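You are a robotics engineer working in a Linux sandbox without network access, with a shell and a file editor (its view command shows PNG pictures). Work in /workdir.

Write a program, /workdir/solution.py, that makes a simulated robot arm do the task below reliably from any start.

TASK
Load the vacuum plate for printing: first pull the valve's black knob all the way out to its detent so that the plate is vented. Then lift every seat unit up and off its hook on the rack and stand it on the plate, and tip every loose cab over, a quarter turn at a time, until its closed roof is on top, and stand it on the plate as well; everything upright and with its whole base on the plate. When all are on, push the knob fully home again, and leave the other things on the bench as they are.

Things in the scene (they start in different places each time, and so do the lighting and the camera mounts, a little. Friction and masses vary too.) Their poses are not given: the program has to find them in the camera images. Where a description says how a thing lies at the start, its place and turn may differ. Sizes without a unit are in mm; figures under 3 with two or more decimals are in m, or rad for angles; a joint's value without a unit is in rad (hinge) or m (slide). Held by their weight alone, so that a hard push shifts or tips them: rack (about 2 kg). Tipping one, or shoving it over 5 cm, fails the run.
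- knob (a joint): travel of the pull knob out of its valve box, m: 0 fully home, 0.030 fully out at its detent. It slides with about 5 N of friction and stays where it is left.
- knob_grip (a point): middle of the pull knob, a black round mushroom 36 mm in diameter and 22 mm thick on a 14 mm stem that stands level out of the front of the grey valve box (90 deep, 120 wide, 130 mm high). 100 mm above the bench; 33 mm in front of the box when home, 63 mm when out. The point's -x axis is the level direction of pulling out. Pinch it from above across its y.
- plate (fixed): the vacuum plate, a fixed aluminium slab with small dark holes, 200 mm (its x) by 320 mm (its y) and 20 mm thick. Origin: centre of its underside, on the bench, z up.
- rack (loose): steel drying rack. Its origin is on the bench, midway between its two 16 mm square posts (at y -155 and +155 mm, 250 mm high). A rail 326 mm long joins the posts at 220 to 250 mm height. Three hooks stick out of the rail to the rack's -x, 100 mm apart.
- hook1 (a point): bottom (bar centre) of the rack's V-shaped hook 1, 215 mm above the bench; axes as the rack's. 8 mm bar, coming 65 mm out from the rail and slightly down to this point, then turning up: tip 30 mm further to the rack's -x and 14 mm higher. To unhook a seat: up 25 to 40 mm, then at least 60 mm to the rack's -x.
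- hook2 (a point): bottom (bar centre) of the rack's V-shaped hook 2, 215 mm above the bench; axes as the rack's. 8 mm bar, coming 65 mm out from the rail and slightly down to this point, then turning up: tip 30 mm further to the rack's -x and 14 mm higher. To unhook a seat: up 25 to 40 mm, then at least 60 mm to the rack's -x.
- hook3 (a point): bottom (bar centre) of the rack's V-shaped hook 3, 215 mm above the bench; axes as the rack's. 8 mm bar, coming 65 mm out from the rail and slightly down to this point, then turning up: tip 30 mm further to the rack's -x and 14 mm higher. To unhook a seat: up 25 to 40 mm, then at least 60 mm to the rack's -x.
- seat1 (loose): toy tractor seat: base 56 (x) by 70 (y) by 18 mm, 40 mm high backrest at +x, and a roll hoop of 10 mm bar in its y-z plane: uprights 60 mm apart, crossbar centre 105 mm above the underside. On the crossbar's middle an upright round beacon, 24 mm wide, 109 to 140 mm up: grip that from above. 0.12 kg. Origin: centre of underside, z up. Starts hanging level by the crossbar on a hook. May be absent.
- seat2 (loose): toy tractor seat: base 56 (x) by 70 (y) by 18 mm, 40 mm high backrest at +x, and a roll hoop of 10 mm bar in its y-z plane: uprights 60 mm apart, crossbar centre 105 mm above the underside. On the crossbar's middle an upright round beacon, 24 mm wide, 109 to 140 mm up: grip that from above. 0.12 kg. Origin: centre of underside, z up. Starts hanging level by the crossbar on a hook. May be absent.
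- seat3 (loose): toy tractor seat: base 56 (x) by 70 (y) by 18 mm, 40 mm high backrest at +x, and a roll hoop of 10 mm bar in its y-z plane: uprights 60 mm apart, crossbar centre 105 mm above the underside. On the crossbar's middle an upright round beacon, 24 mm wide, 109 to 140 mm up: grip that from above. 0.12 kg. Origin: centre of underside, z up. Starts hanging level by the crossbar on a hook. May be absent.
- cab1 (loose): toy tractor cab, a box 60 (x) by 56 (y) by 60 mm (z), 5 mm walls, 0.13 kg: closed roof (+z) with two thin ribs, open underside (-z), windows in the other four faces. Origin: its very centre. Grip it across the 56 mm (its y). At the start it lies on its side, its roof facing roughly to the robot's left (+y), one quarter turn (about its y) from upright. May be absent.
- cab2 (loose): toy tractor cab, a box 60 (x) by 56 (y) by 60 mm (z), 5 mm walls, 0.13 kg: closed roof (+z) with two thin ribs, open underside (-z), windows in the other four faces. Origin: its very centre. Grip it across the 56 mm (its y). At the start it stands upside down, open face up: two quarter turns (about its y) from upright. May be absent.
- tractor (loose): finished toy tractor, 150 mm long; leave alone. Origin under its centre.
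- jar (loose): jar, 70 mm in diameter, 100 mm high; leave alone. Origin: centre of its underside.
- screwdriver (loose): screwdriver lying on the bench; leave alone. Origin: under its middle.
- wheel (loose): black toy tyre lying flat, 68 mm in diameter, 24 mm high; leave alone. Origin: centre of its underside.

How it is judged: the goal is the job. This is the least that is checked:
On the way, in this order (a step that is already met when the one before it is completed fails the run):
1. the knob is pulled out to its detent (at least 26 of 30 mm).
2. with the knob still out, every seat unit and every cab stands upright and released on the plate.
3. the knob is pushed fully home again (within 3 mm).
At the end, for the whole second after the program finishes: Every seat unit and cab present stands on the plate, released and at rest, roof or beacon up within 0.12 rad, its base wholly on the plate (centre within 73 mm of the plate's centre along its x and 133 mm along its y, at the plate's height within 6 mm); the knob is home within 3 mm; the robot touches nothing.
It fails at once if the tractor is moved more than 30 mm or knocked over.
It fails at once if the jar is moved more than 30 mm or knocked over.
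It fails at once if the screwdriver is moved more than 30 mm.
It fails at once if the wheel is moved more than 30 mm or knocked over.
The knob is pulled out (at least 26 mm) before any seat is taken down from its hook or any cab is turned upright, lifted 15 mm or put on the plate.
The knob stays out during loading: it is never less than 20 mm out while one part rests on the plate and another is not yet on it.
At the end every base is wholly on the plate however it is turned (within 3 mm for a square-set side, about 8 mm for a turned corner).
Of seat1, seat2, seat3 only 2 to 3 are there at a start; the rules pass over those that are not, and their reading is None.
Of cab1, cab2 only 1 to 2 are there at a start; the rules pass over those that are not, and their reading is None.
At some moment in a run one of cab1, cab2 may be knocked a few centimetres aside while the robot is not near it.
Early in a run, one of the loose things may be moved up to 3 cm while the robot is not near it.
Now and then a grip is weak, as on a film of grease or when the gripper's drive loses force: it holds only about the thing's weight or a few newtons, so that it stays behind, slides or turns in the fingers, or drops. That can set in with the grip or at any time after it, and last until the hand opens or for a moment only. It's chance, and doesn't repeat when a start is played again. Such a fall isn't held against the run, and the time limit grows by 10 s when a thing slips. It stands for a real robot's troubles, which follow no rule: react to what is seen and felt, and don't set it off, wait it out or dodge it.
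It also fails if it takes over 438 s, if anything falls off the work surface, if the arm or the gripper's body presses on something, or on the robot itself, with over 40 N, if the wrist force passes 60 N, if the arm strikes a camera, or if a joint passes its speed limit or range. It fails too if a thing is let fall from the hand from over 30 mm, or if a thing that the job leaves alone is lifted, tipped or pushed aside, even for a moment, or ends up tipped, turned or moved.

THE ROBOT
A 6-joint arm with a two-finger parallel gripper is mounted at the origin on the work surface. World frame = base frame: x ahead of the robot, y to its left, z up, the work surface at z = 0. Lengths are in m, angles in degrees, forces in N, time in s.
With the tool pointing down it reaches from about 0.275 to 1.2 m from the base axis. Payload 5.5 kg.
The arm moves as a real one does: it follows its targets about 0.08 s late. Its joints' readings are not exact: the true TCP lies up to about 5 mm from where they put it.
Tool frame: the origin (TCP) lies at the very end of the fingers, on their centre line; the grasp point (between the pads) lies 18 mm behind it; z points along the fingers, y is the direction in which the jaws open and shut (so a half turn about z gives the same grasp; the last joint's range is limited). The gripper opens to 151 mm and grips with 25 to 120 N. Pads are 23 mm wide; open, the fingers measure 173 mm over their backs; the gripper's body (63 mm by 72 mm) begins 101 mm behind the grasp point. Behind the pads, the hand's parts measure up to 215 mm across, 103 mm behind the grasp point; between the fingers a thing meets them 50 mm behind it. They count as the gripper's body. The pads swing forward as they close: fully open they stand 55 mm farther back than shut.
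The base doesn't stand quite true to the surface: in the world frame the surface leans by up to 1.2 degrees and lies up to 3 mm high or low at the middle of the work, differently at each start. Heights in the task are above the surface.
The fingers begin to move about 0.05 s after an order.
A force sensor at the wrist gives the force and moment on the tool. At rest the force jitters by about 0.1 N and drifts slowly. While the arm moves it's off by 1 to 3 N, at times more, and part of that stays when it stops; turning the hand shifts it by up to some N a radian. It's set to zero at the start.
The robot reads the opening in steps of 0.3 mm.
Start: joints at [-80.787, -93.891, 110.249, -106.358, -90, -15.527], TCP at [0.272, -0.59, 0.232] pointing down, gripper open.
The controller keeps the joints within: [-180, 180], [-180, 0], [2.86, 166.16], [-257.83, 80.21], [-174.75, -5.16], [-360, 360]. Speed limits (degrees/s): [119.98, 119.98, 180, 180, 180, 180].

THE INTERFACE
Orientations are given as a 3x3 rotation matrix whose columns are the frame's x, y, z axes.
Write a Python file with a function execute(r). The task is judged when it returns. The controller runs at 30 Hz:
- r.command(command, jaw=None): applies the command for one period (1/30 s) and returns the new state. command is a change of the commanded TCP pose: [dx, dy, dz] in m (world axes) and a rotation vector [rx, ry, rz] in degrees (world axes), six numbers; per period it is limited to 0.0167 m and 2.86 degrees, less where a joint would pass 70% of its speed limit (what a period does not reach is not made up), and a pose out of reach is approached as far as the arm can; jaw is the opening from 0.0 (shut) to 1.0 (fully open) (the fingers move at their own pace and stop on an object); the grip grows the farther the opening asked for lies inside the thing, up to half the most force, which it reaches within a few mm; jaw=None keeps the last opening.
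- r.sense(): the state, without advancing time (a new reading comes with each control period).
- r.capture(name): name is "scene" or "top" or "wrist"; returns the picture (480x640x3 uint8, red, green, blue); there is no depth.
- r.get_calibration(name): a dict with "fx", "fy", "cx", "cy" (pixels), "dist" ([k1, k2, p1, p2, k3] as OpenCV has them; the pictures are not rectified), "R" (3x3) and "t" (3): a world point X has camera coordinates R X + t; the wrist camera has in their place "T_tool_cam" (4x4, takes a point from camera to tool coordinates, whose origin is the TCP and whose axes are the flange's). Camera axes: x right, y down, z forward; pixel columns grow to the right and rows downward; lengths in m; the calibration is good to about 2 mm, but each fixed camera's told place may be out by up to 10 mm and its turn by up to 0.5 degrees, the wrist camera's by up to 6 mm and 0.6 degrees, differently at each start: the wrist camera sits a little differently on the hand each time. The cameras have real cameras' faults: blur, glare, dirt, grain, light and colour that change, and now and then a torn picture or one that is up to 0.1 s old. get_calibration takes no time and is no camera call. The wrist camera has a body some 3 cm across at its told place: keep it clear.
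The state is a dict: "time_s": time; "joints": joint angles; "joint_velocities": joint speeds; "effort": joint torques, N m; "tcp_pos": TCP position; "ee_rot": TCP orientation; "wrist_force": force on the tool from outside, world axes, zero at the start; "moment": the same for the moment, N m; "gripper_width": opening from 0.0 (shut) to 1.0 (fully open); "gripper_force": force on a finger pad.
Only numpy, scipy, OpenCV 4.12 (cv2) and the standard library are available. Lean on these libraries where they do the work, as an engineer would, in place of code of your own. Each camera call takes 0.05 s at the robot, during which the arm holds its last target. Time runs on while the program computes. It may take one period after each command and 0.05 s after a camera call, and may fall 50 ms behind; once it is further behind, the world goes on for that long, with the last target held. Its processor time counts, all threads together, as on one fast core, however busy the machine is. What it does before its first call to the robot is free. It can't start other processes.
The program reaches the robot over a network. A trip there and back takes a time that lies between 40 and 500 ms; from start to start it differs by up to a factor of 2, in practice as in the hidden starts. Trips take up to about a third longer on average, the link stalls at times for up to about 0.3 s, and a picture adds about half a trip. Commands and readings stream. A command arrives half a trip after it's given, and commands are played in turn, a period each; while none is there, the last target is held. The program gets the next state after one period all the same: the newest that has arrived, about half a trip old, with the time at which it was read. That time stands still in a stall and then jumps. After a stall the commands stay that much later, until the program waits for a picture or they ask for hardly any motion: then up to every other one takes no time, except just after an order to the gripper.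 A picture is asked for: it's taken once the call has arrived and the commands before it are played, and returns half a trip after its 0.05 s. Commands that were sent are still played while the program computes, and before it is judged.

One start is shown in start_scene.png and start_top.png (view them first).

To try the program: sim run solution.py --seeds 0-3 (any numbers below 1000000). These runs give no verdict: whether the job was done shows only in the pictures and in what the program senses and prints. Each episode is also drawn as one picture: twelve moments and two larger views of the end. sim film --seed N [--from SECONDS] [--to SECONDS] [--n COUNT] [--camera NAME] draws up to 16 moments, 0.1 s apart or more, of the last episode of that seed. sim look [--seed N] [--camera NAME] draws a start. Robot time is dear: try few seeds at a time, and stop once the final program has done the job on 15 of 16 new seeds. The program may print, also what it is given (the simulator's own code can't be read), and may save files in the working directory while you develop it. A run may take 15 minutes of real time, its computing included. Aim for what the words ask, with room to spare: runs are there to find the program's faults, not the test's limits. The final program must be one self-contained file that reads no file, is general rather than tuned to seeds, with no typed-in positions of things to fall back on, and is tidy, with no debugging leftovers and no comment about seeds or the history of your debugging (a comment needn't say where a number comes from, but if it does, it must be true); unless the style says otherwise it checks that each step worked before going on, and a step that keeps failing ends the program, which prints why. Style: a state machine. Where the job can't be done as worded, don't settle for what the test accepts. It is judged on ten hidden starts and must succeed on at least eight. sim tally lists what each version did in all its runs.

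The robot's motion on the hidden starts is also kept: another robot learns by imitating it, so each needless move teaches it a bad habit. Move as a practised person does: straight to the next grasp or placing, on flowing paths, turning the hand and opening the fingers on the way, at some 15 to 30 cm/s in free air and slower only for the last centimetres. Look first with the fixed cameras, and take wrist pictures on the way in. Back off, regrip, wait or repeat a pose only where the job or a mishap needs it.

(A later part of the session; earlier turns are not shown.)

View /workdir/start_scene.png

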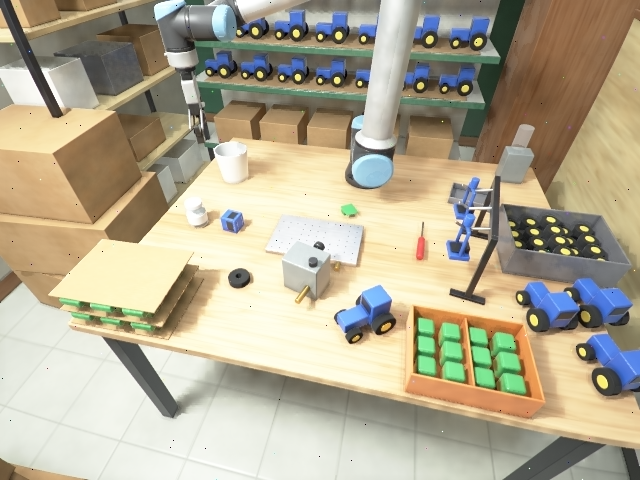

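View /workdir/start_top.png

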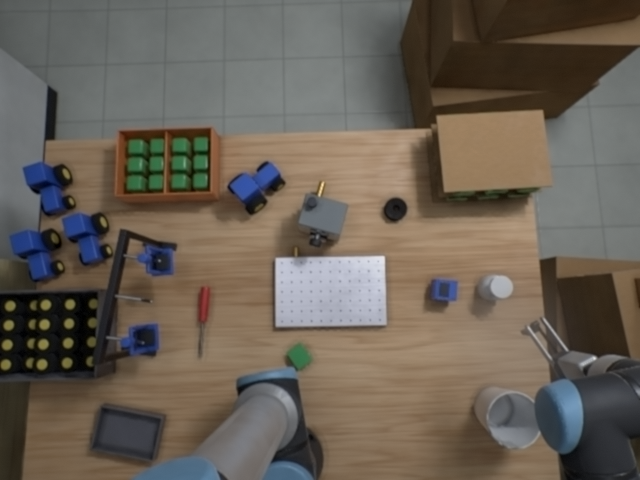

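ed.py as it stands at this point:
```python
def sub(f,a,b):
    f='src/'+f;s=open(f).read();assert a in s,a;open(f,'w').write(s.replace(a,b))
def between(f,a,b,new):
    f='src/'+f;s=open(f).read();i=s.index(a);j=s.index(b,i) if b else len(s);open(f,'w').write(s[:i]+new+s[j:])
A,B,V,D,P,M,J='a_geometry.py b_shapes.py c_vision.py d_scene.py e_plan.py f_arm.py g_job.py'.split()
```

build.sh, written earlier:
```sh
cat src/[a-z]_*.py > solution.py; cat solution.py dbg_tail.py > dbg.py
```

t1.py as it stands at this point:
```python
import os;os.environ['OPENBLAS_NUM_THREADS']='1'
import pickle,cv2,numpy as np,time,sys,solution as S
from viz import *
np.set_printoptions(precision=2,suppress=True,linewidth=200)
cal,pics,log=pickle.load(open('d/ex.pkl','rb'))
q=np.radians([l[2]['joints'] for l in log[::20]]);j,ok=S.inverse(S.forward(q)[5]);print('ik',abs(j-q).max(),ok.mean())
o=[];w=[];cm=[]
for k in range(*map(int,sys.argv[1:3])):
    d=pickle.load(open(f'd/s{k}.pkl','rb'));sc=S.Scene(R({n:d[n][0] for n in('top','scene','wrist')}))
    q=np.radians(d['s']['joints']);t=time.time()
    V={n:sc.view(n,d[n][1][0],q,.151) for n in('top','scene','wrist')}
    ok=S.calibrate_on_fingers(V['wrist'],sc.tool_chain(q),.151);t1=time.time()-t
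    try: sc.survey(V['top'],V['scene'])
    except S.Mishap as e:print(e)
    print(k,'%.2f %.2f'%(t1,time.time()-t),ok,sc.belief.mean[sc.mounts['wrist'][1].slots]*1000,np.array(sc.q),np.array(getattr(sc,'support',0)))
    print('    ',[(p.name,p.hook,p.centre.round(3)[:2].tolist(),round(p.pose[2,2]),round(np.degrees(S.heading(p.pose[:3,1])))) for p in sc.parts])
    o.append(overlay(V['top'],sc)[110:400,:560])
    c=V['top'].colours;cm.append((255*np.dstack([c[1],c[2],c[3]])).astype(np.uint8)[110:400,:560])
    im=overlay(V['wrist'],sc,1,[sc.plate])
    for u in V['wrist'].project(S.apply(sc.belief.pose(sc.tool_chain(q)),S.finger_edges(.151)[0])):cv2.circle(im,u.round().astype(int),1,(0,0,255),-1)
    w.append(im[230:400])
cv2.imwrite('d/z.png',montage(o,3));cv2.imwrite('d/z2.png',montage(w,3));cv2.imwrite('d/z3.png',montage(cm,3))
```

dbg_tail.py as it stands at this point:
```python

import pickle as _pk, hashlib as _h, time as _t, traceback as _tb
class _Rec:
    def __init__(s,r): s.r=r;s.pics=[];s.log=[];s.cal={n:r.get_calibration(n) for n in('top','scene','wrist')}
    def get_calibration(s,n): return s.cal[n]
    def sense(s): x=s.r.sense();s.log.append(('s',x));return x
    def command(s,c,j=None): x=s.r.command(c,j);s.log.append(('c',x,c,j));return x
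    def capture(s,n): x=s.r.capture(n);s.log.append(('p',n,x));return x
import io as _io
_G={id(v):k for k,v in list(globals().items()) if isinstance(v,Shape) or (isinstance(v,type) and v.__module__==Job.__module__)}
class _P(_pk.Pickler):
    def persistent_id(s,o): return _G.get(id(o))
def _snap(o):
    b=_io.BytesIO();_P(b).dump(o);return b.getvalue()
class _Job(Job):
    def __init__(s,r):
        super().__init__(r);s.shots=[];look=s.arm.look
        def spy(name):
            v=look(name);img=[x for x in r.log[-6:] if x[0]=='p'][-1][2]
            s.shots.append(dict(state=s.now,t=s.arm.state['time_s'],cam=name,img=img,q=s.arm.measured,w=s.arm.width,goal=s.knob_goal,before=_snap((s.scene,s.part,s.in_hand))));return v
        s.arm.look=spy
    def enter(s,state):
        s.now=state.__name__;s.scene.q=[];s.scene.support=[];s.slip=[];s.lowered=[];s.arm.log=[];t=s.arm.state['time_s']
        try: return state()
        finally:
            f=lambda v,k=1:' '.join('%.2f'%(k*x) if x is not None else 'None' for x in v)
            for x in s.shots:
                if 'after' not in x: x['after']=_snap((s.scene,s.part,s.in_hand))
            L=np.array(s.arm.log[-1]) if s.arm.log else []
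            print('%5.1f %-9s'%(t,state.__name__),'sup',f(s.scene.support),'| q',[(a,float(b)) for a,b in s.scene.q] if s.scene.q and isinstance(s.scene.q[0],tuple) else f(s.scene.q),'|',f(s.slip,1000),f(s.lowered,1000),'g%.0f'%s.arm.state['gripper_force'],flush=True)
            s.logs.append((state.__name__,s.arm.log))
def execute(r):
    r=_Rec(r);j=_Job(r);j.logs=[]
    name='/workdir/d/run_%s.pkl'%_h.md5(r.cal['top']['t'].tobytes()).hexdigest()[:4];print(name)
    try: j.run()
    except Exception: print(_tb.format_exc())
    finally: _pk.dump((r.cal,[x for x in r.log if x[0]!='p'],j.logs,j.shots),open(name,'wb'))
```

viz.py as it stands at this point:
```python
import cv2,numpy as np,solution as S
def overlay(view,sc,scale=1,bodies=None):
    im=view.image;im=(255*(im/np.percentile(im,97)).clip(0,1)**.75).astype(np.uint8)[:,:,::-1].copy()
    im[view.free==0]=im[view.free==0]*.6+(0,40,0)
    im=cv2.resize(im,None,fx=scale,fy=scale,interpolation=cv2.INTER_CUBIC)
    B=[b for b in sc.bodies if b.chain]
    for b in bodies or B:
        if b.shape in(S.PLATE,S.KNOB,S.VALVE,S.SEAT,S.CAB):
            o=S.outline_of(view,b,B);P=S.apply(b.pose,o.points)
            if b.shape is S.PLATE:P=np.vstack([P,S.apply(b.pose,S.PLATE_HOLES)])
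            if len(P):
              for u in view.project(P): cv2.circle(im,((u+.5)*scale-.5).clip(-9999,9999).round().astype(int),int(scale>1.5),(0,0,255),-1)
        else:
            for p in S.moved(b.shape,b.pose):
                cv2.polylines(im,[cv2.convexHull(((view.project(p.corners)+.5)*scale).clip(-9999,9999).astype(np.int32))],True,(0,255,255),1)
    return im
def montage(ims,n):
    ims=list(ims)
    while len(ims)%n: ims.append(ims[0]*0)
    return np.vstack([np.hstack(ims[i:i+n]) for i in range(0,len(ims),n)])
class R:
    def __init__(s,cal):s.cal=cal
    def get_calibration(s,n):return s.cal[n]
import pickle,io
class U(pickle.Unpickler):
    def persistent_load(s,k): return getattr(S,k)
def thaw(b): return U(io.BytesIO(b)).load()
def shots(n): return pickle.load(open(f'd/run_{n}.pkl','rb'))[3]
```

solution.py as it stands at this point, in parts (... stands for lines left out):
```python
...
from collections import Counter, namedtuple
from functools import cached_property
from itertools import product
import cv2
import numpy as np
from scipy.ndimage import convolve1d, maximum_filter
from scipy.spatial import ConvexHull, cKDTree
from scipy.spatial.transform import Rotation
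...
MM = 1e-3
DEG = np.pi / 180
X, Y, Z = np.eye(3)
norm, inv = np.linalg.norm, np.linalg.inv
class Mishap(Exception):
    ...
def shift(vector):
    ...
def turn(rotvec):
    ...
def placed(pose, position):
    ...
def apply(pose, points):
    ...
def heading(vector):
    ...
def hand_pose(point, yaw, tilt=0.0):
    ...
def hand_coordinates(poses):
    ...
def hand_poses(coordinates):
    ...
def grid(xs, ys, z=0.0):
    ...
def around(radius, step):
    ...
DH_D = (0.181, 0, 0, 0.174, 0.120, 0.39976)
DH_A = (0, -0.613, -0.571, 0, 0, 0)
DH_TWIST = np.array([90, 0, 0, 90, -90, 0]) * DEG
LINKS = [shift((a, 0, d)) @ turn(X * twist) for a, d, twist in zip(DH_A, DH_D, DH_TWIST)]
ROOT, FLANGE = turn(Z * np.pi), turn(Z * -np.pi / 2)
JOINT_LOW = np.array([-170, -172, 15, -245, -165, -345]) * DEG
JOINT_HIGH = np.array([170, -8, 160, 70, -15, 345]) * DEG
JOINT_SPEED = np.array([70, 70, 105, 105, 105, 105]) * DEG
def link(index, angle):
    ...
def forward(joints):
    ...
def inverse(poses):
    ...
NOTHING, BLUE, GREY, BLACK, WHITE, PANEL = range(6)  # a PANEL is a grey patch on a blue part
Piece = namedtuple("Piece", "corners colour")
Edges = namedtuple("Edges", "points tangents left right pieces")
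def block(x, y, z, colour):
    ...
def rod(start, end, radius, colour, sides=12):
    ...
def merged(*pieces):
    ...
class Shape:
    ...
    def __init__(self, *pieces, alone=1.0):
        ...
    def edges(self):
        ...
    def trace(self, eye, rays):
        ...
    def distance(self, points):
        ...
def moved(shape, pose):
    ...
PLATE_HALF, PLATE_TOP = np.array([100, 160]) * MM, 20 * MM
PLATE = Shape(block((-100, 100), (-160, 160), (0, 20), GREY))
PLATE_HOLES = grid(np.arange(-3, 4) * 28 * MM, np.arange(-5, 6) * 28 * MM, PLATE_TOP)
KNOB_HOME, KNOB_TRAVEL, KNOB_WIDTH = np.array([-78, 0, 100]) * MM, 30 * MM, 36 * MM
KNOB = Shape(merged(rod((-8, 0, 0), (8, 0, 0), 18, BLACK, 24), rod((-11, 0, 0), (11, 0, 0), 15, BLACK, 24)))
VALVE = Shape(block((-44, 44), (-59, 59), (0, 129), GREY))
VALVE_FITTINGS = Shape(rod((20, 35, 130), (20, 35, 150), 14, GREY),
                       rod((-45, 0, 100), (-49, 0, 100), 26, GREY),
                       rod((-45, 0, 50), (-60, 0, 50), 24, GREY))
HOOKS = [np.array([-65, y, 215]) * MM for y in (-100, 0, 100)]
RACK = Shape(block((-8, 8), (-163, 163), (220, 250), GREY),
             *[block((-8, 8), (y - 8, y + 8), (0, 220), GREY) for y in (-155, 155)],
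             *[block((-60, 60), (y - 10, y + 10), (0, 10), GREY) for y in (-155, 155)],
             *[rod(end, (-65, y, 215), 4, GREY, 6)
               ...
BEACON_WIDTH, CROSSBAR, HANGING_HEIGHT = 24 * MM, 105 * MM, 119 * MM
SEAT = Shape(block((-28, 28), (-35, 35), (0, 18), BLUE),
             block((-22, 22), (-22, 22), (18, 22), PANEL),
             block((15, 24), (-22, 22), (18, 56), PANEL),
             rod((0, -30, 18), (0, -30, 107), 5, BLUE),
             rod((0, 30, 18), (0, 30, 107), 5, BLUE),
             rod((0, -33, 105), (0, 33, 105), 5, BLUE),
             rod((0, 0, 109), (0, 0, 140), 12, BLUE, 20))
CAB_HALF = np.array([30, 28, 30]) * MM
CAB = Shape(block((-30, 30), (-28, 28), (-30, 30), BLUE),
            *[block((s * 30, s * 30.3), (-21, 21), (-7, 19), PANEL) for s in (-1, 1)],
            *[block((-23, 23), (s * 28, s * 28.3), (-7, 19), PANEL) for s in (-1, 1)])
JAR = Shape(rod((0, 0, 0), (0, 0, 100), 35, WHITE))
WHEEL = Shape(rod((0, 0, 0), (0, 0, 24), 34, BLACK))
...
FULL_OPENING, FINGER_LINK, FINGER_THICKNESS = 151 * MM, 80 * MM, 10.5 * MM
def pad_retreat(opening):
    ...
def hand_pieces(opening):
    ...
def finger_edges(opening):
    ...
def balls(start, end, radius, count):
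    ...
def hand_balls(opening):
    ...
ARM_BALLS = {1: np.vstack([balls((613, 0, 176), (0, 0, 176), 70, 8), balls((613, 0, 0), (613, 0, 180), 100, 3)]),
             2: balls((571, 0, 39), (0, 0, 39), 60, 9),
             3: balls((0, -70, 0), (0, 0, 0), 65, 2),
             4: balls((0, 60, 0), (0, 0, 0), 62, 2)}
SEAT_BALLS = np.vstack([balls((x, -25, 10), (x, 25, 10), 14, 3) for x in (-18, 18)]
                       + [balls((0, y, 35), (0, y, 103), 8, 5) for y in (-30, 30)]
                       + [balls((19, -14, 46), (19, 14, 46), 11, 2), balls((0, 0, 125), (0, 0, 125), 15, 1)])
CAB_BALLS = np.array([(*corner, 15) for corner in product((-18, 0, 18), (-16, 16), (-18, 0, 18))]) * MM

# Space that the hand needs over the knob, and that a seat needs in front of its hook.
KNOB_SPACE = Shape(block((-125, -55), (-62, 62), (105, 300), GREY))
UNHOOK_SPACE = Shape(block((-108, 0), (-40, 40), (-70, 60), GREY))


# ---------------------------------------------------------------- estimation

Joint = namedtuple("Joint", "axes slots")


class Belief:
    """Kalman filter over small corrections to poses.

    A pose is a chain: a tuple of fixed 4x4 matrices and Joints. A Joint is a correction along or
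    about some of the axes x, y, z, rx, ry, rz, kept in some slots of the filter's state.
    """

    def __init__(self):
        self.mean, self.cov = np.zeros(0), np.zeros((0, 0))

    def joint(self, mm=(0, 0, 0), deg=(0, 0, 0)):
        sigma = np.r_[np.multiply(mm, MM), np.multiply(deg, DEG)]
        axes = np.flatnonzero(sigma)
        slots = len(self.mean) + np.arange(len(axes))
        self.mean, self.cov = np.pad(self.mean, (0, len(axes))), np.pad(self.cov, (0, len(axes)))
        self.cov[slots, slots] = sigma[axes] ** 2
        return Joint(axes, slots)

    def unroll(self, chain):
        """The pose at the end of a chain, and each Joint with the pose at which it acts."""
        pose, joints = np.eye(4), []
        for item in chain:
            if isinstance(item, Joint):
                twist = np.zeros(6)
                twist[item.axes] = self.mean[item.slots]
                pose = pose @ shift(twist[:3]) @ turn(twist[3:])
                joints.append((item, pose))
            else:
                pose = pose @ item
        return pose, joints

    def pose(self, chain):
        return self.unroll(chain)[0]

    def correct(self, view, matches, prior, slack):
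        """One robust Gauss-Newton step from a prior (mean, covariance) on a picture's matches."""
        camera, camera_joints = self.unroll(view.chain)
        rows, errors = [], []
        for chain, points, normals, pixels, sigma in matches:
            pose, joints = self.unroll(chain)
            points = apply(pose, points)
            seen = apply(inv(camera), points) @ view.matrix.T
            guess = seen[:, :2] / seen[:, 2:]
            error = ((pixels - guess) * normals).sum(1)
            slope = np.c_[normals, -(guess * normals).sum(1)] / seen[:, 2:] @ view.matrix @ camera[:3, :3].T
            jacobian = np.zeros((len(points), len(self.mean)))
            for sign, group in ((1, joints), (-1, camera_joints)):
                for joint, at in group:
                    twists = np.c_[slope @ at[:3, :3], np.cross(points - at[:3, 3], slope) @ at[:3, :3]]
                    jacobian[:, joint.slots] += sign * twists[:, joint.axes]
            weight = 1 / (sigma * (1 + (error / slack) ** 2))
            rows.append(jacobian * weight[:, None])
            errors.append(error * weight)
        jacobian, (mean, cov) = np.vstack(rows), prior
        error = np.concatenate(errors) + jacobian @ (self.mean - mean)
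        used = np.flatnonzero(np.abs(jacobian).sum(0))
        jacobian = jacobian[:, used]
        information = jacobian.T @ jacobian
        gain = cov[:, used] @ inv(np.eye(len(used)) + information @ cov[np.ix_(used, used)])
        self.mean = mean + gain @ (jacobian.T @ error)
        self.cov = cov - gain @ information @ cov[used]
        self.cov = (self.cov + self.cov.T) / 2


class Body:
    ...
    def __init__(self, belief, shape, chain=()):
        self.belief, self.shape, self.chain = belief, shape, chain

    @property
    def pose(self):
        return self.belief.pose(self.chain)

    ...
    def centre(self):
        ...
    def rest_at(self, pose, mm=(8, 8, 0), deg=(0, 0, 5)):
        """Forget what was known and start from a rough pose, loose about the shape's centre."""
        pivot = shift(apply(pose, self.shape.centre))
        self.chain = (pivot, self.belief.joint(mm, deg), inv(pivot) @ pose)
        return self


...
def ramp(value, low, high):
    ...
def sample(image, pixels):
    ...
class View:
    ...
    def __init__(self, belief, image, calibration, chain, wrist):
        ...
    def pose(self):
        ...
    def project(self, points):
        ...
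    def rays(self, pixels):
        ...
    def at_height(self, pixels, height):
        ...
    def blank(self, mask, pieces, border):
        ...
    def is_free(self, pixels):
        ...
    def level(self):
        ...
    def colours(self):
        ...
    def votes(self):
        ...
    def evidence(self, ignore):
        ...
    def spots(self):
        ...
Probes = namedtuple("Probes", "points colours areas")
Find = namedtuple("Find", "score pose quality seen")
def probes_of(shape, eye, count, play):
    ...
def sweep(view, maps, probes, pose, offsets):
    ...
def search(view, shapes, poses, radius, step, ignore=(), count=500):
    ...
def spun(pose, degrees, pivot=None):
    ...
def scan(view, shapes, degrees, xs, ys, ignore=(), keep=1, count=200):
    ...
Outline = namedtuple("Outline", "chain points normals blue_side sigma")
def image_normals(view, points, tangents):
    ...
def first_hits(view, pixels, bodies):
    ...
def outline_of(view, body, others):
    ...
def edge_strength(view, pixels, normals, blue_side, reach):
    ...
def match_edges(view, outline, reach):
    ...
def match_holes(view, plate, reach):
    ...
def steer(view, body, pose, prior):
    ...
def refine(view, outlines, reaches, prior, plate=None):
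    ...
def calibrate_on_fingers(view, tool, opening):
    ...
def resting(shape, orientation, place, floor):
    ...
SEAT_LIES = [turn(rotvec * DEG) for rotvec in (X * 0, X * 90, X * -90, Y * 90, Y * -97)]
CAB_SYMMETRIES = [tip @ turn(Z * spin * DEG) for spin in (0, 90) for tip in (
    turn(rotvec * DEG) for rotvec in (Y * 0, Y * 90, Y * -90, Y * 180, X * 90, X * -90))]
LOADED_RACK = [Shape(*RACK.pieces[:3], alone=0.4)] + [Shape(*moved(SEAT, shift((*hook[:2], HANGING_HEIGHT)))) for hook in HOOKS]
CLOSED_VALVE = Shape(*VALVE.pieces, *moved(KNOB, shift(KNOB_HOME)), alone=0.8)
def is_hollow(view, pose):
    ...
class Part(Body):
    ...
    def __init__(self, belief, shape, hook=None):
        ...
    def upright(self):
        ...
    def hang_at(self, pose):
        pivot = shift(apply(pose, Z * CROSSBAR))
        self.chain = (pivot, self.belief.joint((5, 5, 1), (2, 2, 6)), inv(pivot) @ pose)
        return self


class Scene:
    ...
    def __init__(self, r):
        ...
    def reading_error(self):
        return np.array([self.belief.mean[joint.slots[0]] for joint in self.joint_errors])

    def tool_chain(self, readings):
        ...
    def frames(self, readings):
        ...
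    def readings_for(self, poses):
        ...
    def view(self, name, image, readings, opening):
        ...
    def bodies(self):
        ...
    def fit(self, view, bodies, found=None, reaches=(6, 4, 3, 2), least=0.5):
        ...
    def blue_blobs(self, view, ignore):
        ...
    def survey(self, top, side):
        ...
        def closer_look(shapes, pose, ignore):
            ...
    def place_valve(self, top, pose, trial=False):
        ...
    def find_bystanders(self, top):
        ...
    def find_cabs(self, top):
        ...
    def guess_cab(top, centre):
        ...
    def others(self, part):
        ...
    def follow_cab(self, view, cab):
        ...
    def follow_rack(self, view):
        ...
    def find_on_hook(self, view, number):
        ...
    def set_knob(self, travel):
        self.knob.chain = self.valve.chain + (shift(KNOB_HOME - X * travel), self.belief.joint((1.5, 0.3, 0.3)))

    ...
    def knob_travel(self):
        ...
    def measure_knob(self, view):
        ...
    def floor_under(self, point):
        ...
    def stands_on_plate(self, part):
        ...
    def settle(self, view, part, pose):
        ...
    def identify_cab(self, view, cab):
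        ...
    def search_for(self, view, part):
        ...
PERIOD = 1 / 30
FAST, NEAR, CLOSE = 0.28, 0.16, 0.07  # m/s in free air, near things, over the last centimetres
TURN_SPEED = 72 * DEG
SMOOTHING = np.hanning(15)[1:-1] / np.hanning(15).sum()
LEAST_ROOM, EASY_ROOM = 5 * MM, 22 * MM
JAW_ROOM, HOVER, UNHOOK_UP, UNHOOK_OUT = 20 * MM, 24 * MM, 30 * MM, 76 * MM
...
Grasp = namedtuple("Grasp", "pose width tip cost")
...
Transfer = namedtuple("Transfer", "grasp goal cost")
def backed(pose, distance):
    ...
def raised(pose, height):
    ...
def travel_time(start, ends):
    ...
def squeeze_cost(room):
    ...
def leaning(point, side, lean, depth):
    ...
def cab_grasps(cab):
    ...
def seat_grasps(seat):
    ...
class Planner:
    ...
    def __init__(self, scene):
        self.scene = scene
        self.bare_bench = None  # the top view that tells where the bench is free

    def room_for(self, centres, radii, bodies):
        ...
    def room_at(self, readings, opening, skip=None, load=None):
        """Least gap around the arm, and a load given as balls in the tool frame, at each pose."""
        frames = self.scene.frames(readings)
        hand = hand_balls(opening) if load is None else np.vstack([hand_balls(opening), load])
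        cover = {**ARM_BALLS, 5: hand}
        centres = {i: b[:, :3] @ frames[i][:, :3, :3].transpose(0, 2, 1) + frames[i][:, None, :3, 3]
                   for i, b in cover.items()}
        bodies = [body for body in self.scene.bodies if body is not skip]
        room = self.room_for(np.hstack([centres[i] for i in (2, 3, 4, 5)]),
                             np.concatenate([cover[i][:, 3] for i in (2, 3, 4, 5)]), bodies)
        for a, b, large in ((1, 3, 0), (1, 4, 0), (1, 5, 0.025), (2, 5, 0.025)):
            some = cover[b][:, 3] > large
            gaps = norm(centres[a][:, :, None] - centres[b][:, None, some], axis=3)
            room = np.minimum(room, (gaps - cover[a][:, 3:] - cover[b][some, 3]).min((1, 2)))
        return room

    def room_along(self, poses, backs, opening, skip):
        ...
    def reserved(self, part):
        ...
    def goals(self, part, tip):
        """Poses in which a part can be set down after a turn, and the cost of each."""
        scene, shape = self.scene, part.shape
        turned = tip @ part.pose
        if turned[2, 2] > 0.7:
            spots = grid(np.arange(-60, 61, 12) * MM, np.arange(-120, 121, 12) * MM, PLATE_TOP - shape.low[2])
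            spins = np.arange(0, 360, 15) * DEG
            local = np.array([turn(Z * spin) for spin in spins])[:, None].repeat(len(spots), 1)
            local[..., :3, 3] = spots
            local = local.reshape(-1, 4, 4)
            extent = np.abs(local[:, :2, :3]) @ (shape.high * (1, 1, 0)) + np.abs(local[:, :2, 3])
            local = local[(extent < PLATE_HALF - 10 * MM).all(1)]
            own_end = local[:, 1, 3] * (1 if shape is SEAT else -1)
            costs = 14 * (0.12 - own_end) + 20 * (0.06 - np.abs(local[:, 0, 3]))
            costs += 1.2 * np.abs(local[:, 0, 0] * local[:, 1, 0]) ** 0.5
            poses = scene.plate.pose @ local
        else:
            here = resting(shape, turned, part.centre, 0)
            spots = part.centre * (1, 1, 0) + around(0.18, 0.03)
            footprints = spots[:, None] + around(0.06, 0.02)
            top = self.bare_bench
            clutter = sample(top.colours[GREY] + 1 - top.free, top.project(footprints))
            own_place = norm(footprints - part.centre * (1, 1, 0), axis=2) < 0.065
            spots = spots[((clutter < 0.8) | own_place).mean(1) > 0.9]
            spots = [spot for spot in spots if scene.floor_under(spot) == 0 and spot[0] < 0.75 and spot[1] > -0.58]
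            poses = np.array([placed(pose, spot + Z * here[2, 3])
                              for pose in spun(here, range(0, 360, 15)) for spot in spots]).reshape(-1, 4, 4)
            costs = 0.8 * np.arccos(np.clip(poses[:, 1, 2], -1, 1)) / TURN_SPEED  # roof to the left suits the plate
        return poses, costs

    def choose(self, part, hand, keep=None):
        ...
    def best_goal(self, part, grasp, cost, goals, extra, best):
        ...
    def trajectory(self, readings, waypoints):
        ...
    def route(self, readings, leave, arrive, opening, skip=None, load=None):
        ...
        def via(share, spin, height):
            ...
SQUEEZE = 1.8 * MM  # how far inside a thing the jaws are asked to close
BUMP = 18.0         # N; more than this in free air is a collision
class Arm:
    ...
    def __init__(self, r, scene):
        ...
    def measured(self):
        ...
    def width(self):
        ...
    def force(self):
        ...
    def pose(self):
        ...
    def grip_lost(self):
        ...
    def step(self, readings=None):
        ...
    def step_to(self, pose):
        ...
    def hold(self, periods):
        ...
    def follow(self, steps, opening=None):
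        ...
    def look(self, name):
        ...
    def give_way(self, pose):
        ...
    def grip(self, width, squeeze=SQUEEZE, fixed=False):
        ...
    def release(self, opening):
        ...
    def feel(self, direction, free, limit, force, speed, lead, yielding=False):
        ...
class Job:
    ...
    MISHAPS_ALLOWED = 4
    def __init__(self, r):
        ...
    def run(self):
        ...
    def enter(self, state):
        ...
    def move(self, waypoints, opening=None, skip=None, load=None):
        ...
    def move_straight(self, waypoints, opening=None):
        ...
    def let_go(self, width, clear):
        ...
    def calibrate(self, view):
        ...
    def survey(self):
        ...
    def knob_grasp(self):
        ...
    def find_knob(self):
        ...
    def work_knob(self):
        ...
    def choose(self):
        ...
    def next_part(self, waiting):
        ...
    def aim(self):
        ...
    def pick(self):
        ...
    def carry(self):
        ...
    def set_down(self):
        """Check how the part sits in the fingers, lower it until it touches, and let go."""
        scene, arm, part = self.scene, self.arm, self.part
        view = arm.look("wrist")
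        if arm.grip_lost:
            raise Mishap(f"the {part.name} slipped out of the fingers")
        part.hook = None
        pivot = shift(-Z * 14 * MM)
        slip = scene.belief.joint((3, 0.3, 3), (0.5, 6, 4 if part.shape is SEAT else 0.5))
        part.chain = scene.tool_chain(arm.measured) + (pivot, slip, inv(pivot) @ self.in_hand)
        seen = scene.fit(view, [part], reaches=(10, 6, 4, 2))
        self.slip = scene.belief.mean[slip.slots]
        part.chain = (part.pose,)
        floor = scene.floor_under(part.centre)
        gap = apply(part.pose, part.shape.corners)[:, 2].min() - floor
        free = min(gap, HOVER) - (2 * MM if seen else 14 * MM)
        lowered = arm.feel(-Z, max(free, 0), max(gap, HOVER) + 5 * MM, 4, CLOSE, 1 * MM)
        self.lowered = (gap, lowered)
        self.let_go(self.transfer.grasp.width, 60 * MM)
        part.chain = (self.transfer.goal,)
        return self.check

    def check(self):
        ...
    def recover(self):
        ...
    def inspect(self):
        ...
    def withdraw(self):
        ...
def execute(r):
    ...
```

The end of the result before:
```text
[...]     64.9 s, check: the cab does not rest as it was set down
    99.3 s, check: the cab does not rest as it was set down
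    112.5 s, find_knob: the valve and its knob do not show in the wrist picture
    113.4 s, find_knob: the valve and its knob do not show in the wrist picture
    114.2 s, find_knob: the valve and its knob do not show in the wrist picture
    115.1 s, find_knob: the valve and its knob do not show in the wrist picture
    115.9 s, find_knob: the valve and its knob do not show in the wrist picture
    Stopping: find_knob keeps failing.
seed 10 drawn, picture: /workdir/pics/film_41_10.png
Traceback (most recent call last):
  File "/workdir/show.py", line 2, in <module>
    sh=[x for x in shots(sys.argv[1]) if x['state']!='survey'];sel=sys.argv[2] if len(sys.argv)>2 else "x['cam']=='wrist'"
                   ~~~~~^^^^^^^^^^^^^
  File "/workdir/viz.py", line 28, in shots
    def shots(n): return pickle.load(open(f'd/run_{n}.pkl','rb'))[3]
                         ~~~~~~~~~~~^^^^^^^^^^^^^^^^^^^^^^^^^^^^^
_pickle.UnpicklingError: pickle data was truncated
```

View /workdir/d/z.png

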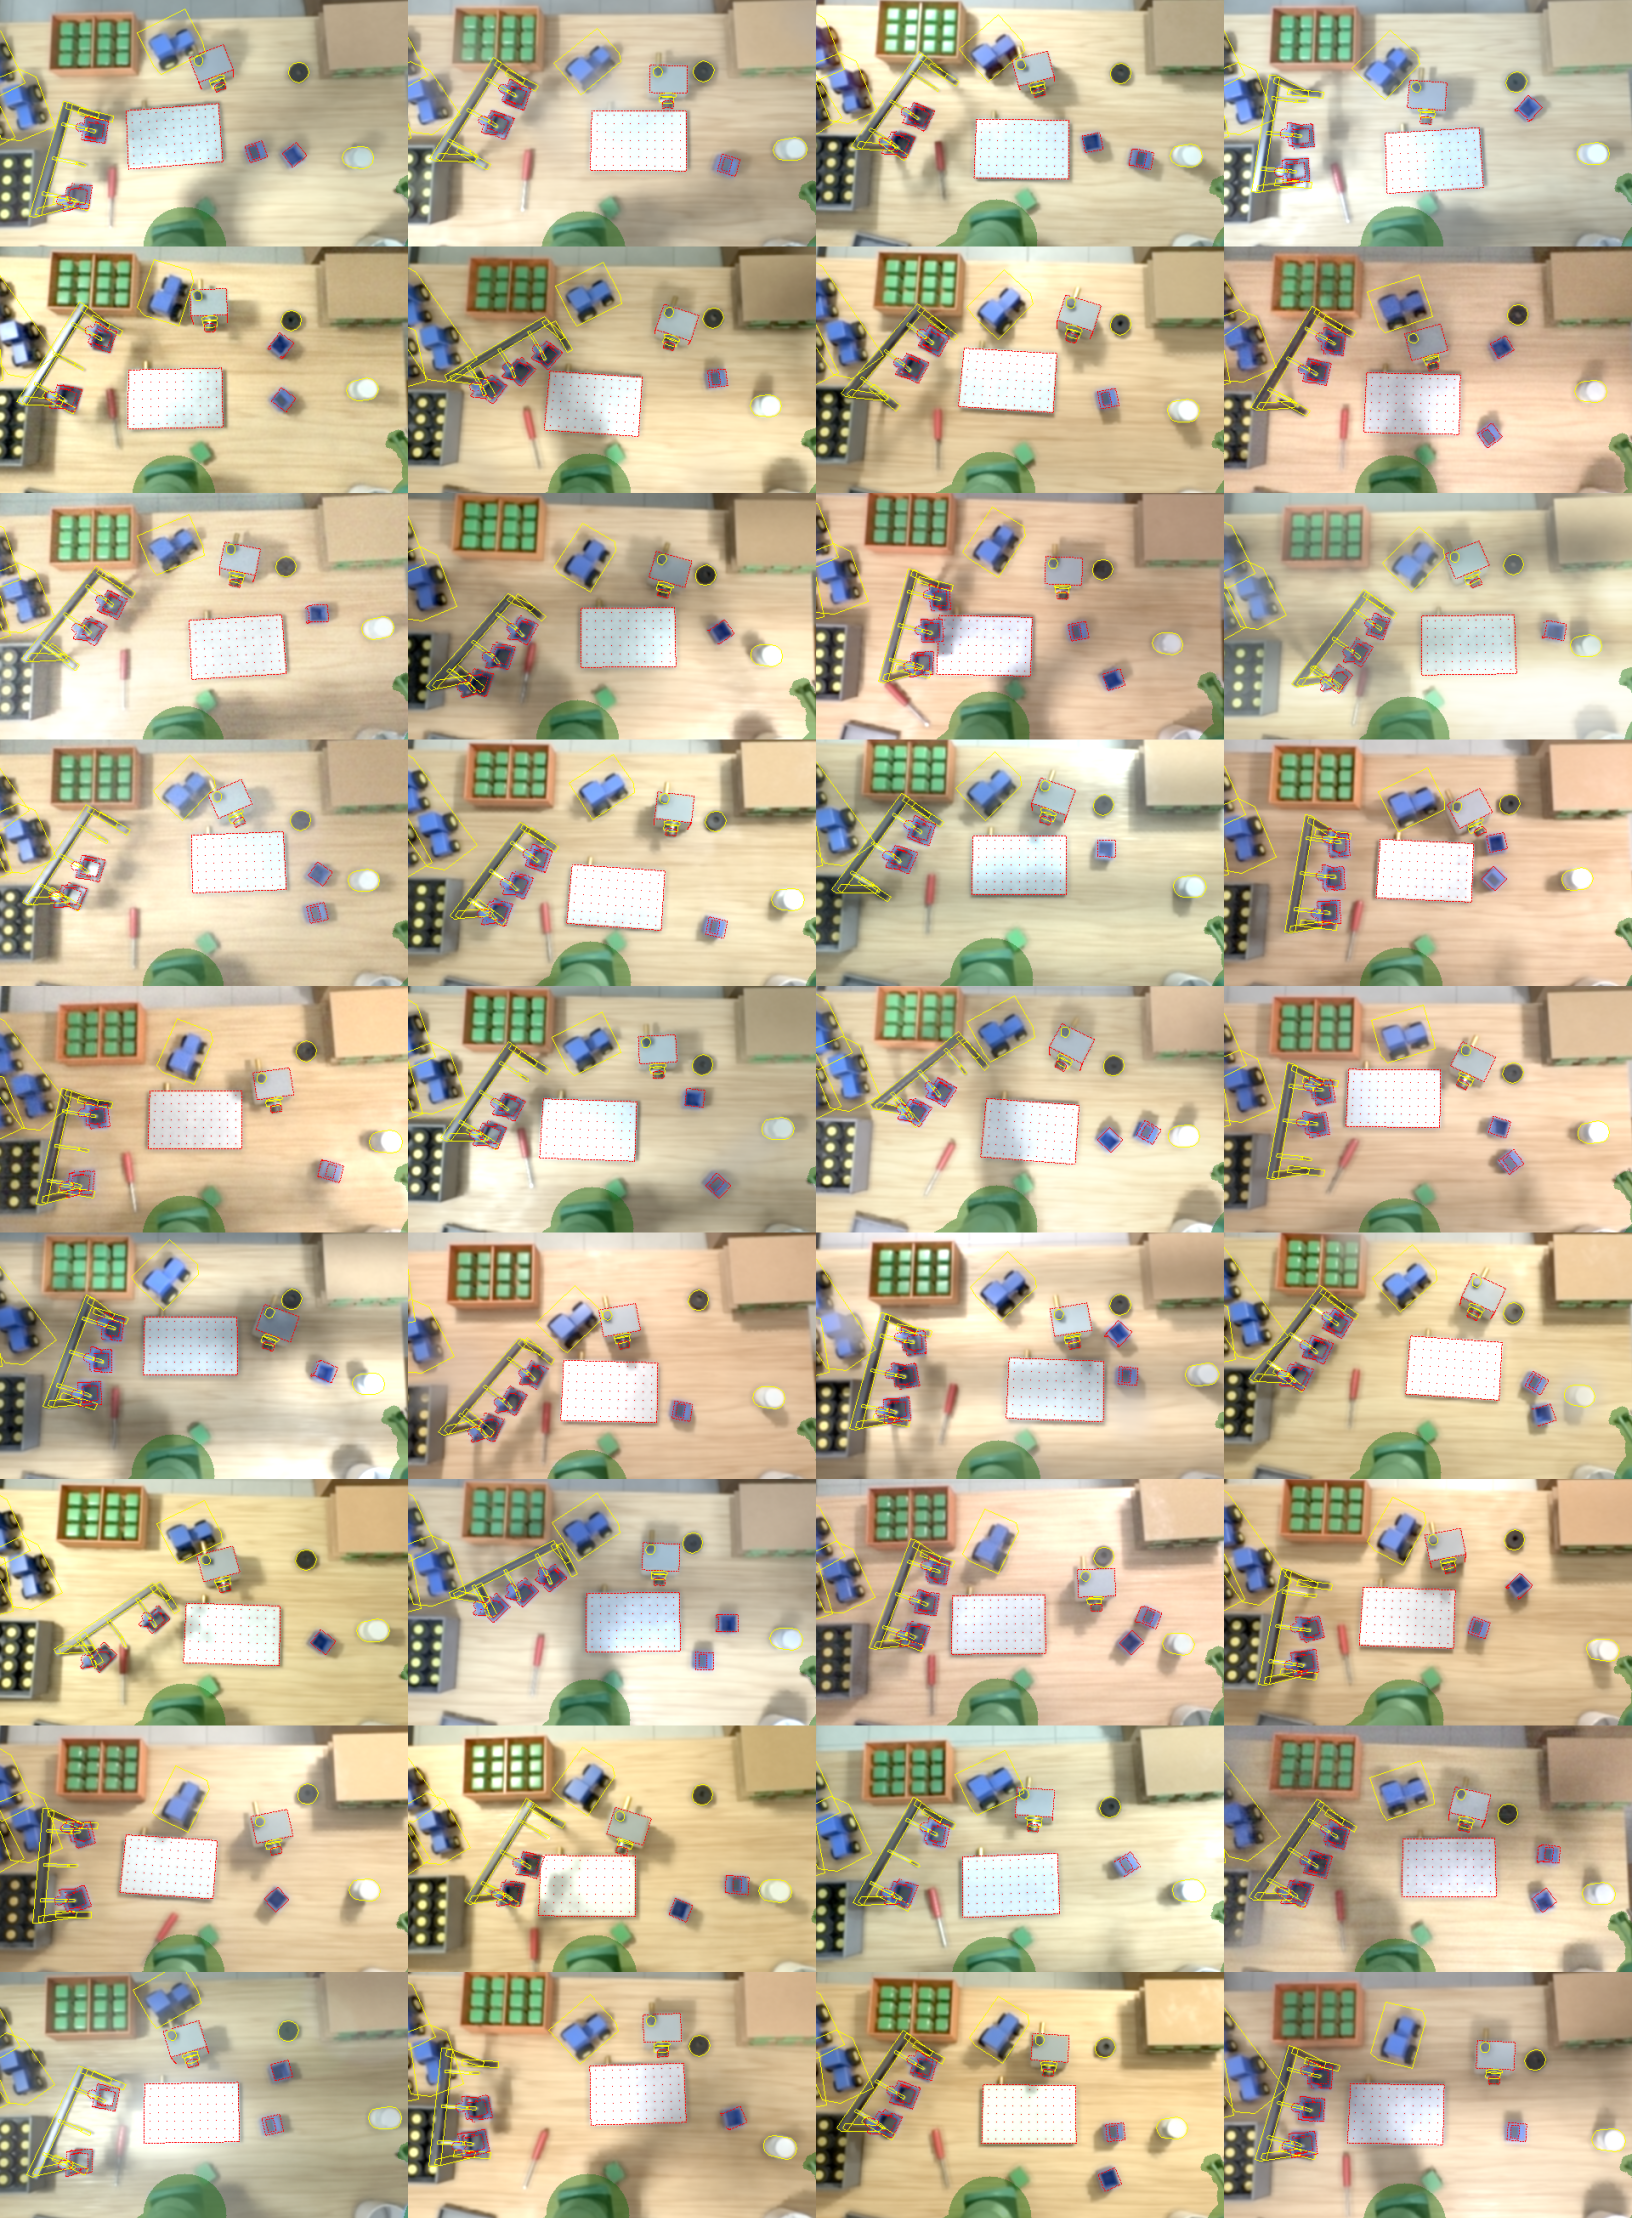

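```bash
cd /workdir; ls -la d/run_*; python3 - <<'E'
from ed import *
between(V,'Joint = namedtuple','    def pose(self, chain)','''class Belief:
    """Kalman filter over small corrections to poses.

    A pose is a chain: a tuple of fixed 4x4 matrices and joints. A joint is a slice of the filter's
    state that holds a correction along and about x, y and z.
    """

    def __init__(self):
        self.mean, self.cov = np.zeros(0), np.zeros((0, 0))

    def joint(self, mm=(0, 0, 0), deg=(0, 0, 0)):
        self.mean, self.cov = np.pad(self.mean, (0, 6)), np.pad(self.cov, (0, 6))
        return self.reset(slice(len(self.mean) - 6, len(self.mean)), mm, deg)

    def reset(self, joint, mm, deg=(0, 0, 0)):
        """Forget a joint's correction and give it these standard deviations."""
        self.mean, self.cov = self.mean.copy(), self.cov.copy()
        self.mean[joint] = self.cov[joint] = self.cov[:, joint] = 0
        self.cov[joint, joint] = np.diag(np.r_[np.multiply(mm, MM), np.multiply(deg, DEG)] ** 2)
        return joint

    def unroll(self, chain):
        """The pose at the end of a chain, and each joint with the pose at which it acts."""
        pose, joints = np.eye(4), []
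        for item in chain:
            if isinstance(item, slice):
                pose = pose @ shift(self.mean[item][:3]) @ turn(self.mean[item][3:])
                joints.append((item, pose))
            else:
                pose = pose @ item
        return pose, joints

''')
sub(V,"jacobian[:, joint.slots] += sign * twists[:, joint.axes]","jacobian[:, joint] += sign * twists")
sub(V,"np.flatnonzero(np.abs(jacobian).sum(0))","np.flatnonzero(np.abs(jacobian).sum(0) * cov.diagonal())")
sub(V,"        self.belief, self.shape, self.chain = belief, shape, chain\n","        self.belief, self.shape, self.chain = belief, shape, chain\n\n    @cached_property\n    def joint(self):\n        return self.belief.joint()\n")
sub(V,"self.belief.joint(mm, deg), inv","self.belief.reset(self.joint, mm, deg), inv")
sub(D,"self.belief.joint((5, 5, 1), (2, 2, 6))","self.belief.reset(self.joint, (5, 5, 1), (2, 2, 6))")
sub(D,"self.belief.mean[joint.slots[0]]","self.belief.mean[joint][5]")
sub(D,"        self.knob.chain = self.valve.chain + (shift(KNOB_HOME - X * travel), self.belief.joint((1.5, 0.3, 0.3)))","        play = self.belief.reset(self.knob.joint, (1.5, 0.3, 0.3))\n        self.knob.chain = self.valve.chain + (shift(KNOB_HOME - X * travel), play)")
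sub(J,"scene.belief.joint((3, 0.3, 3)","scene.belief.reset(part.joint, (3, 0.3, 3)")
sub(J,"mean[slip.slots]","mean[slip]")
s=open('t1.py').read().replace("[1].slots]","[1]]");open('t1.py','w').write(s)
s=open('dbg_tail.py').read()
s=s.replace("img=img,","img=cv2.imencode('.png',img,[cv2.IMWRITE_PNG_COMPRESSION,1])[1] if 0 else img,")
s=s.replace("    finally: _pk.dump((r.cal,[x for x in r.log if x[0]!='p'],j.logs,j.shots),open(name,'wb'))","    finally:\n        _pk.dump((r.cal,[x for x in r.log if x[0]!='p'],j.logs,len(j.shots)),open(name,'wb'))")
s=s.replace("if 'after' not in x: x['after']=_snap((s.scene,s.part,s.in_hand))","if 'after' not in x:\n                    x['after']=_snap((s.scene,s.part,s.in_hand));_pk.dump(x,open(s.name[:-4]+'_%02d.shot'%x['n'],'wb'))")
s=s.replace("dict(state=s.now,","dict(n=len(s.shots),state=s.now,").replace(";print(name)",";print(name);j.name=name\n    import glob,os\n    for f in glob.glob(name[:-4]+'_*'): os.remove(f)")
open('dbg_tail.py','w').write(s)
s=open('viz.py').read().replace("return pickle.load(open(f'd/run_{n}.pkl','rb'))[3]","\n    import glob\n    return [pickle.load(open(f,'rb')) for f in sorted(glob.glob(f'd/run_{n}_*.shot'))]");open('viz.py','w').write(s)
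# keep-out at the rim, and no second valve fit
sub(B,"# Space that the hand needs over","""# The bench's rim, where stock is kept that the cameras are not asked about.
RIM = Shape(block((-300, 185), (-900, -250), (0, 160), GREY), block((715, 1200), (-900, -425), (0, 145), GREY))

# Space that the hand needs over""")
sub(P,"bodies = [body for body in self.scene.bodies if body is not skip]\n        room = self.room_for(np.hstack","bodies = [body for body in self.scene.bodies if body is not skip] + [self.rim]\n        room = self.room_for(np.hstack")
sub(P,"        self.bare_bench = None","        self.rim = Body(scene.belief, RIM)\n        self.bare_bench = None")
sub(P,"and spot[0] < 0.75 and spot[1] > -0.58]","and 0.28 < spot[0] < 0.7 and spot[1] > -0.55]")
E
rm d/run_*; sh build.sh; sim run dbg.py --seeds 10,2,3 | grep -vE "pick|carry|choose"; ls d/run_*.pkl
```

```text
-rw-r--r-- 1 agent agent 67108864 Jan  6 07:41 d/run_b3fb.pkl
seed 10: ran (99.83 s, 4.05 s of it while the program computed)
  peaks (forces smoothed over 0.04 s; joint_speed as a share of its limit): {'wrist_N': 30.75, 'joint_speed': 0.53}
  printed:
    /workdir/d/run_b3fb.pkl
      0.0 survey    sup 0.84 | q 0.70 0.98 0.60 0.90 0.90 0.84 |   g0
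      1.2 find_knob sup 0.79 | q  |   g0
      4.4 work_knob sup  | q  |   g18
      9.1 aim       sup 0.57 | q 0.72 0.71 0.55 |   g0
     16.0 set_down  sup 0.80 | q  | -0.40 -0.07 1.10 8.03 -2.37 38.16 22.45 24.10 g20
     19.2 check     sup 0.70 | q  |   g0
     19.8 aim       sup 0.50 | q 0.57 -0.60 0.81 |   g0
     25.8 set_down  sup 0.72 | q  | 0.07 0.02 1.06 -0.85 -4.92 -1.91 22.75 24.45 g20
     29.0 check     sup 0.67 | q  |   g0
     29.6 aim       sup 0.55 | q 0.78 -1.02 -0.72 |   g0
     36.0 set_down  sup 0.73 | q  | -0.25 0.06 1.06 -1.50 -2.45 -8.50 22.74 24.63 g20
     39.3 check     sup 0.71 | q  |   g0
     40.3 aim       sup 0.83 | q [(0, 1.12), (6, 0.86)] |   g0
     46.0 set_down  sup 0.88 | q  | -0.56 -0.06 1.21 -0.15 -30.17 -0.76 22.11 23.74 g43
     49.1 check     sup 0.69 | q [(0, 0.97), (6, 0.76)] |   g0
     53.7 set_down  sup 0.53 | q  | 0.26 0.03 -3.00 0.18 8.54 3.78 26.26 25.82 g44
     56.9 check     sup 0.53 | q [(0, 0.8)] |   g0
     57.5 aim       sup 0.91 | q [(0, 1.18)] |   g0
     65.8 set_down  sup 0.81 | q  | 0.43 0.02 2.18 0.18 32.91 -2.97 22.30 24.26 g43
     69.0 check     sup 0.76 | q [(0, 1.06), (6, 0.71)] |   g0
     74.3 set_down  sup 0.41 | q  | 0.00 0.00 0.00 0.00 0.00 0.00 23.96 24.15 g44
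     80.9 check     sup 0.41 | q [(0, 0.69), (6, 0.67)] |   g0
    81.4 s, check: the cab does not rest as it was set down
     81.4 recover   sup  | q  |   g0
     83.9 aim       sup 0.79 | q [(0, 1.1), (6, 0.72)] |   g0
     88.8 set_down  sup 0.88 | q  | 0.75 -0.00 0.44 -0.52 2.70 0.45 23.58 23.98 g44
     91.6 check     sup 0.87 | q [(0, 1.19), (6, 0.8)] |   g0
     92.1 inspect   sup  | q  |   g0
     92.1 find_knob sup 0.35 | q  |   g0
    95.0 s, find_knob: the valve and its knob do not show in the wrist picture
     95.0 find_knob sup 0.34 | q  |   g0
    95.8 s, find_knob: the valve and its knob do not show in the wrist picture
     95.8 find_knob sup 0.34 | q  |   g0
    96.6 s, find_knob: the valve and its knob do not show in the wrist picture
     96.6 find_knob sup 0.36 | q  |   g0
    97.5 s, find_knob: the valve and its knob do not show in the wrist picture
     97.5 find_knob sup 0.34 | q  |   g0
    98.2 s, find_knob: the valve and its knob do not show in the wrist picture
    Stopping: find_knob keeps failing.
seed 2: ran (99.42 s, 3.91 s of it while the program computed)
  peaks (forces smoothed over 0.04 s; joint_speed as a share of its limit): {'wrist_N': 33.64, 'joint_speed': 0.58}
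  printed:
    /workdir/d/run_c4d8.pkl
      0.0 survey    sup 0.88 | q 0.99 1.02 0.44 0.68 -1.00 0.80 |   g0
      1.0 find_knob sup 0.71 | q  |   g0
      4.9 work_knob sup  | q  |   g19
     10.0 aim       sup 0.66 | q 0.83 -0.87 0.56 |   g0
     16.6 set_down  sup 0.63 | q  | 1.45 -0.19 7.89 11.09 -23.62 11.60 15.49 11.53 g14
     18.2 check     sup 0.66 | q  |   g0
     18.7 aim       sup 0.58 | q -0.56 -1.01 0.67 |   g0
     25.2 set_down  sup 0.79 | q  | -0.60 -0.05 1.95 4.29 -6.18 34.00 21.61 23.89 g19
     28.5 check     sup 0.67 | q  |   g0
     29.4 aim       sup 0.85 | q [(5, 1.01), (11, 1.09)] |   g0
     37.9 set_down  sup 0.49 | q  | 0.00 0.00 0.00 0.00 0.00 0.00 23.94 24.60 g43
     44.5 check     sup 0.43 | q [(0, 0.66), (6, 0.45)] |   g0
    45.0 s, check: the cab does not rest as it was set down
     45.0 recover   sup  | q  |   g0
     47.5 aim       sup 0.81 | q [(0, 1.12), (6, 0.61)] |   g0
     52.2 set_down  sup 0.87 | q  | 0.57 -0.02 0.63 -2.14 2.28 0.54 23.25 23.82 g43
     54.9 check     sup 0.88 | q [(0, 1.19), (6, 0.73)] |   g0
     55.5 aim       sup 0.93 | q [(0, 0.67), (6, 1.14)] |   g0
     63.8 set_down  sup 0.77 | q  | 0.80 0.05 0.47 0.33 30.39 1.65 22.38 22.12 g42
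     66.2 check     sup 0.81 | q [(0, 1.01), (3, 0.81), (6, 0.75)] |   g0
     71.2 set_down  sup 0.39 | q  | 0.00 0.00 0.00 0.00 0.00 0.00 23.93 25.31 g43
     78.0 check     sup 0.23 | q [(0, 0.35), (6, 0.23)] |   g0
    78.5 s, check: the cab does not rest as it was set down
     78.5 recover   sup  | q  |   g0
     80.9 aim       sup 0.89 | q [(0, 1.19), (6, 0.79)] |   g0
     85.9 set_down  sup 1.00 | q  | -0.17 -0.03 0.53 0.09 -6.66 -1.11 23.08 23.94 g42
     88.7 check     sup 0.99 | q [(0, 1.32), (6, 0.86)] |   g0
     89.2 inspect   sup  | q  |   g0
     89.2 find_knob sup 0.89 | q  |   g0
     92.0 work_knob sup  | q  |   g20
     96.6 withdraw  sup  | q  |   g0
    Done after 97.9 s: 4 parts stand on the plate.
seed 3: ran (121.62 s, 4.86 s of it while the program computed)
  peaks (forces smoothed over 0.04 s; joint_speed as a share of its limit): {'wrist_N': 34.77, 'joint_speed': 0.56}
  printed:
    /workdir/d/run_5627.pkl
      0.0 survey    sup 0.94 | q 0.98 1.15 0.39 -1.00 0.57 0.76 |   g0
      1.0 find_knob sup 0.55 | q  |   g0
      4.7 work_knob sup  | q  |   g18
      9.8 aim       sup 0.61 | q -1.15 0.54 0.53 |   g0
     16.7 set_down  sup 0.59 | q  | -0.28 0.07 2.79 -0.46 -6.62 -17.27 20.86 24.65 g20
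     20.6 check     sup 0.55 | q  |   g0
     21.1 aim       sup 0.61 | q -0.94 -0.99 0.60 |   g0
     27.6 set_down  sup 0.63 | q  | -0.36 0.13 3.31 1.71 0.55 -11.04 20.47 24.73 g20
     31.6 check     sup 0.57 | q  |   g0
     32.5 aim       sup 0.91 | q [(0, 0.87), (6, 0.68)] |   g0
     39.2 set_down  sup 0.81 | q  | 1.29 -0.01 0.35 -1.83 19.57 -0.44 25.74 25.61 g43
     42.4 check     sup 0.66 | q [(0, 0.94), (6, 0.71)] |   g0
     47.4 set_down  sup 0.51 | q  | 1.07 0.00 0.38 0.15 -7.53 -1.23 24.15 24.30 g43
     50.1 check     sup 0.51 | q [(0, 0.81), (6, 0.75)] |   g0
     50.6 aim       sup 0.88 | q [(0, 1.18), (6, 0.81)] |   g0
     57.5 set_down  sup 0.52 | q  | -0.15 0.01 -0.57 -0.08 -149.72 1.19 20.06 23.79 g44
     61.3 check     sup 0.45 | q [(0, 0.75), (6, 0.71)] |   g0
    61.9 s, check: the cab does not rest as it was set down
     61.9 recover   sup  | q  |   g0
     64.3 aim       sup 0.80 | q [(0, 0.65), (6, 1.08)] |   g0
     70.5 set_down  sup 0.31 | q  | 0.00 0.00 0.00 0.00 0.00 0.00 23.90 23.92 g43
     76.8 check     sup 0.33 | q [(0, 0.62), (6, 0.46)] |   g0
    77.4 s, check: the cab does not rest as it was set down
     77.4 recover   sup  | q  |   g0
     79.7 aim       sup 0.75 | q [(0, 1.05), (6, 0.73)] |   g0
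     84.5 set_down  sup 0.30 | q  | 0.00 0.00 0.00 0.00 0.00 0.00 23.90 23.75 g43
     91.0 check     sup 0.38 | q [(0, 0.68), (6, 0.4)] |   g0
    91.5 s, check: the cab does not rest as it was set down
     91.5 recover   sup  | q  |   g0
     93.9 aim       sup 0.74 | q [(0, 1.05), (6, 0.74)] |   g0
     98.5 set_down  sup 0.32 | q  | 0.00 0.00 0.00 0.00 0.00 0.00 23.90 23.77 g43
    104.8 check     sup 0.31 | q [(0, 0.61), (6, 0.42)] |   g0
    105.4 s, check: the cab does not rest as it was set down
    105.4 recover   sup  | q  |   g0
    107.7 aim       sup 0.75 | q [(0, 1.05), (6, 0.62)] |   g0
    112.5 set_down  sup 0.31 | q  | 0.00 0.00 0.00 0.00 0.00 0.00 23.90 23.77 g44
    119.4 check     sup 0.34 | q [(0, 0.63), (6, 0.42)] |   g0
    120.0 s, check: the cab does not rest as it was set down
    Stopping: check keeps failing.
seed 2 drawn, picture: /workdir/pics/film_44_2.png
seed 3 drawn, picture: /workdir/pics/film_44_3.png
seed 10 drawn, picture: /workdir/pics/film_44_10.png
3 run
d/run_5627.pkl
d/run_b3fb.pkl
d/run_c4d8.pkl
```

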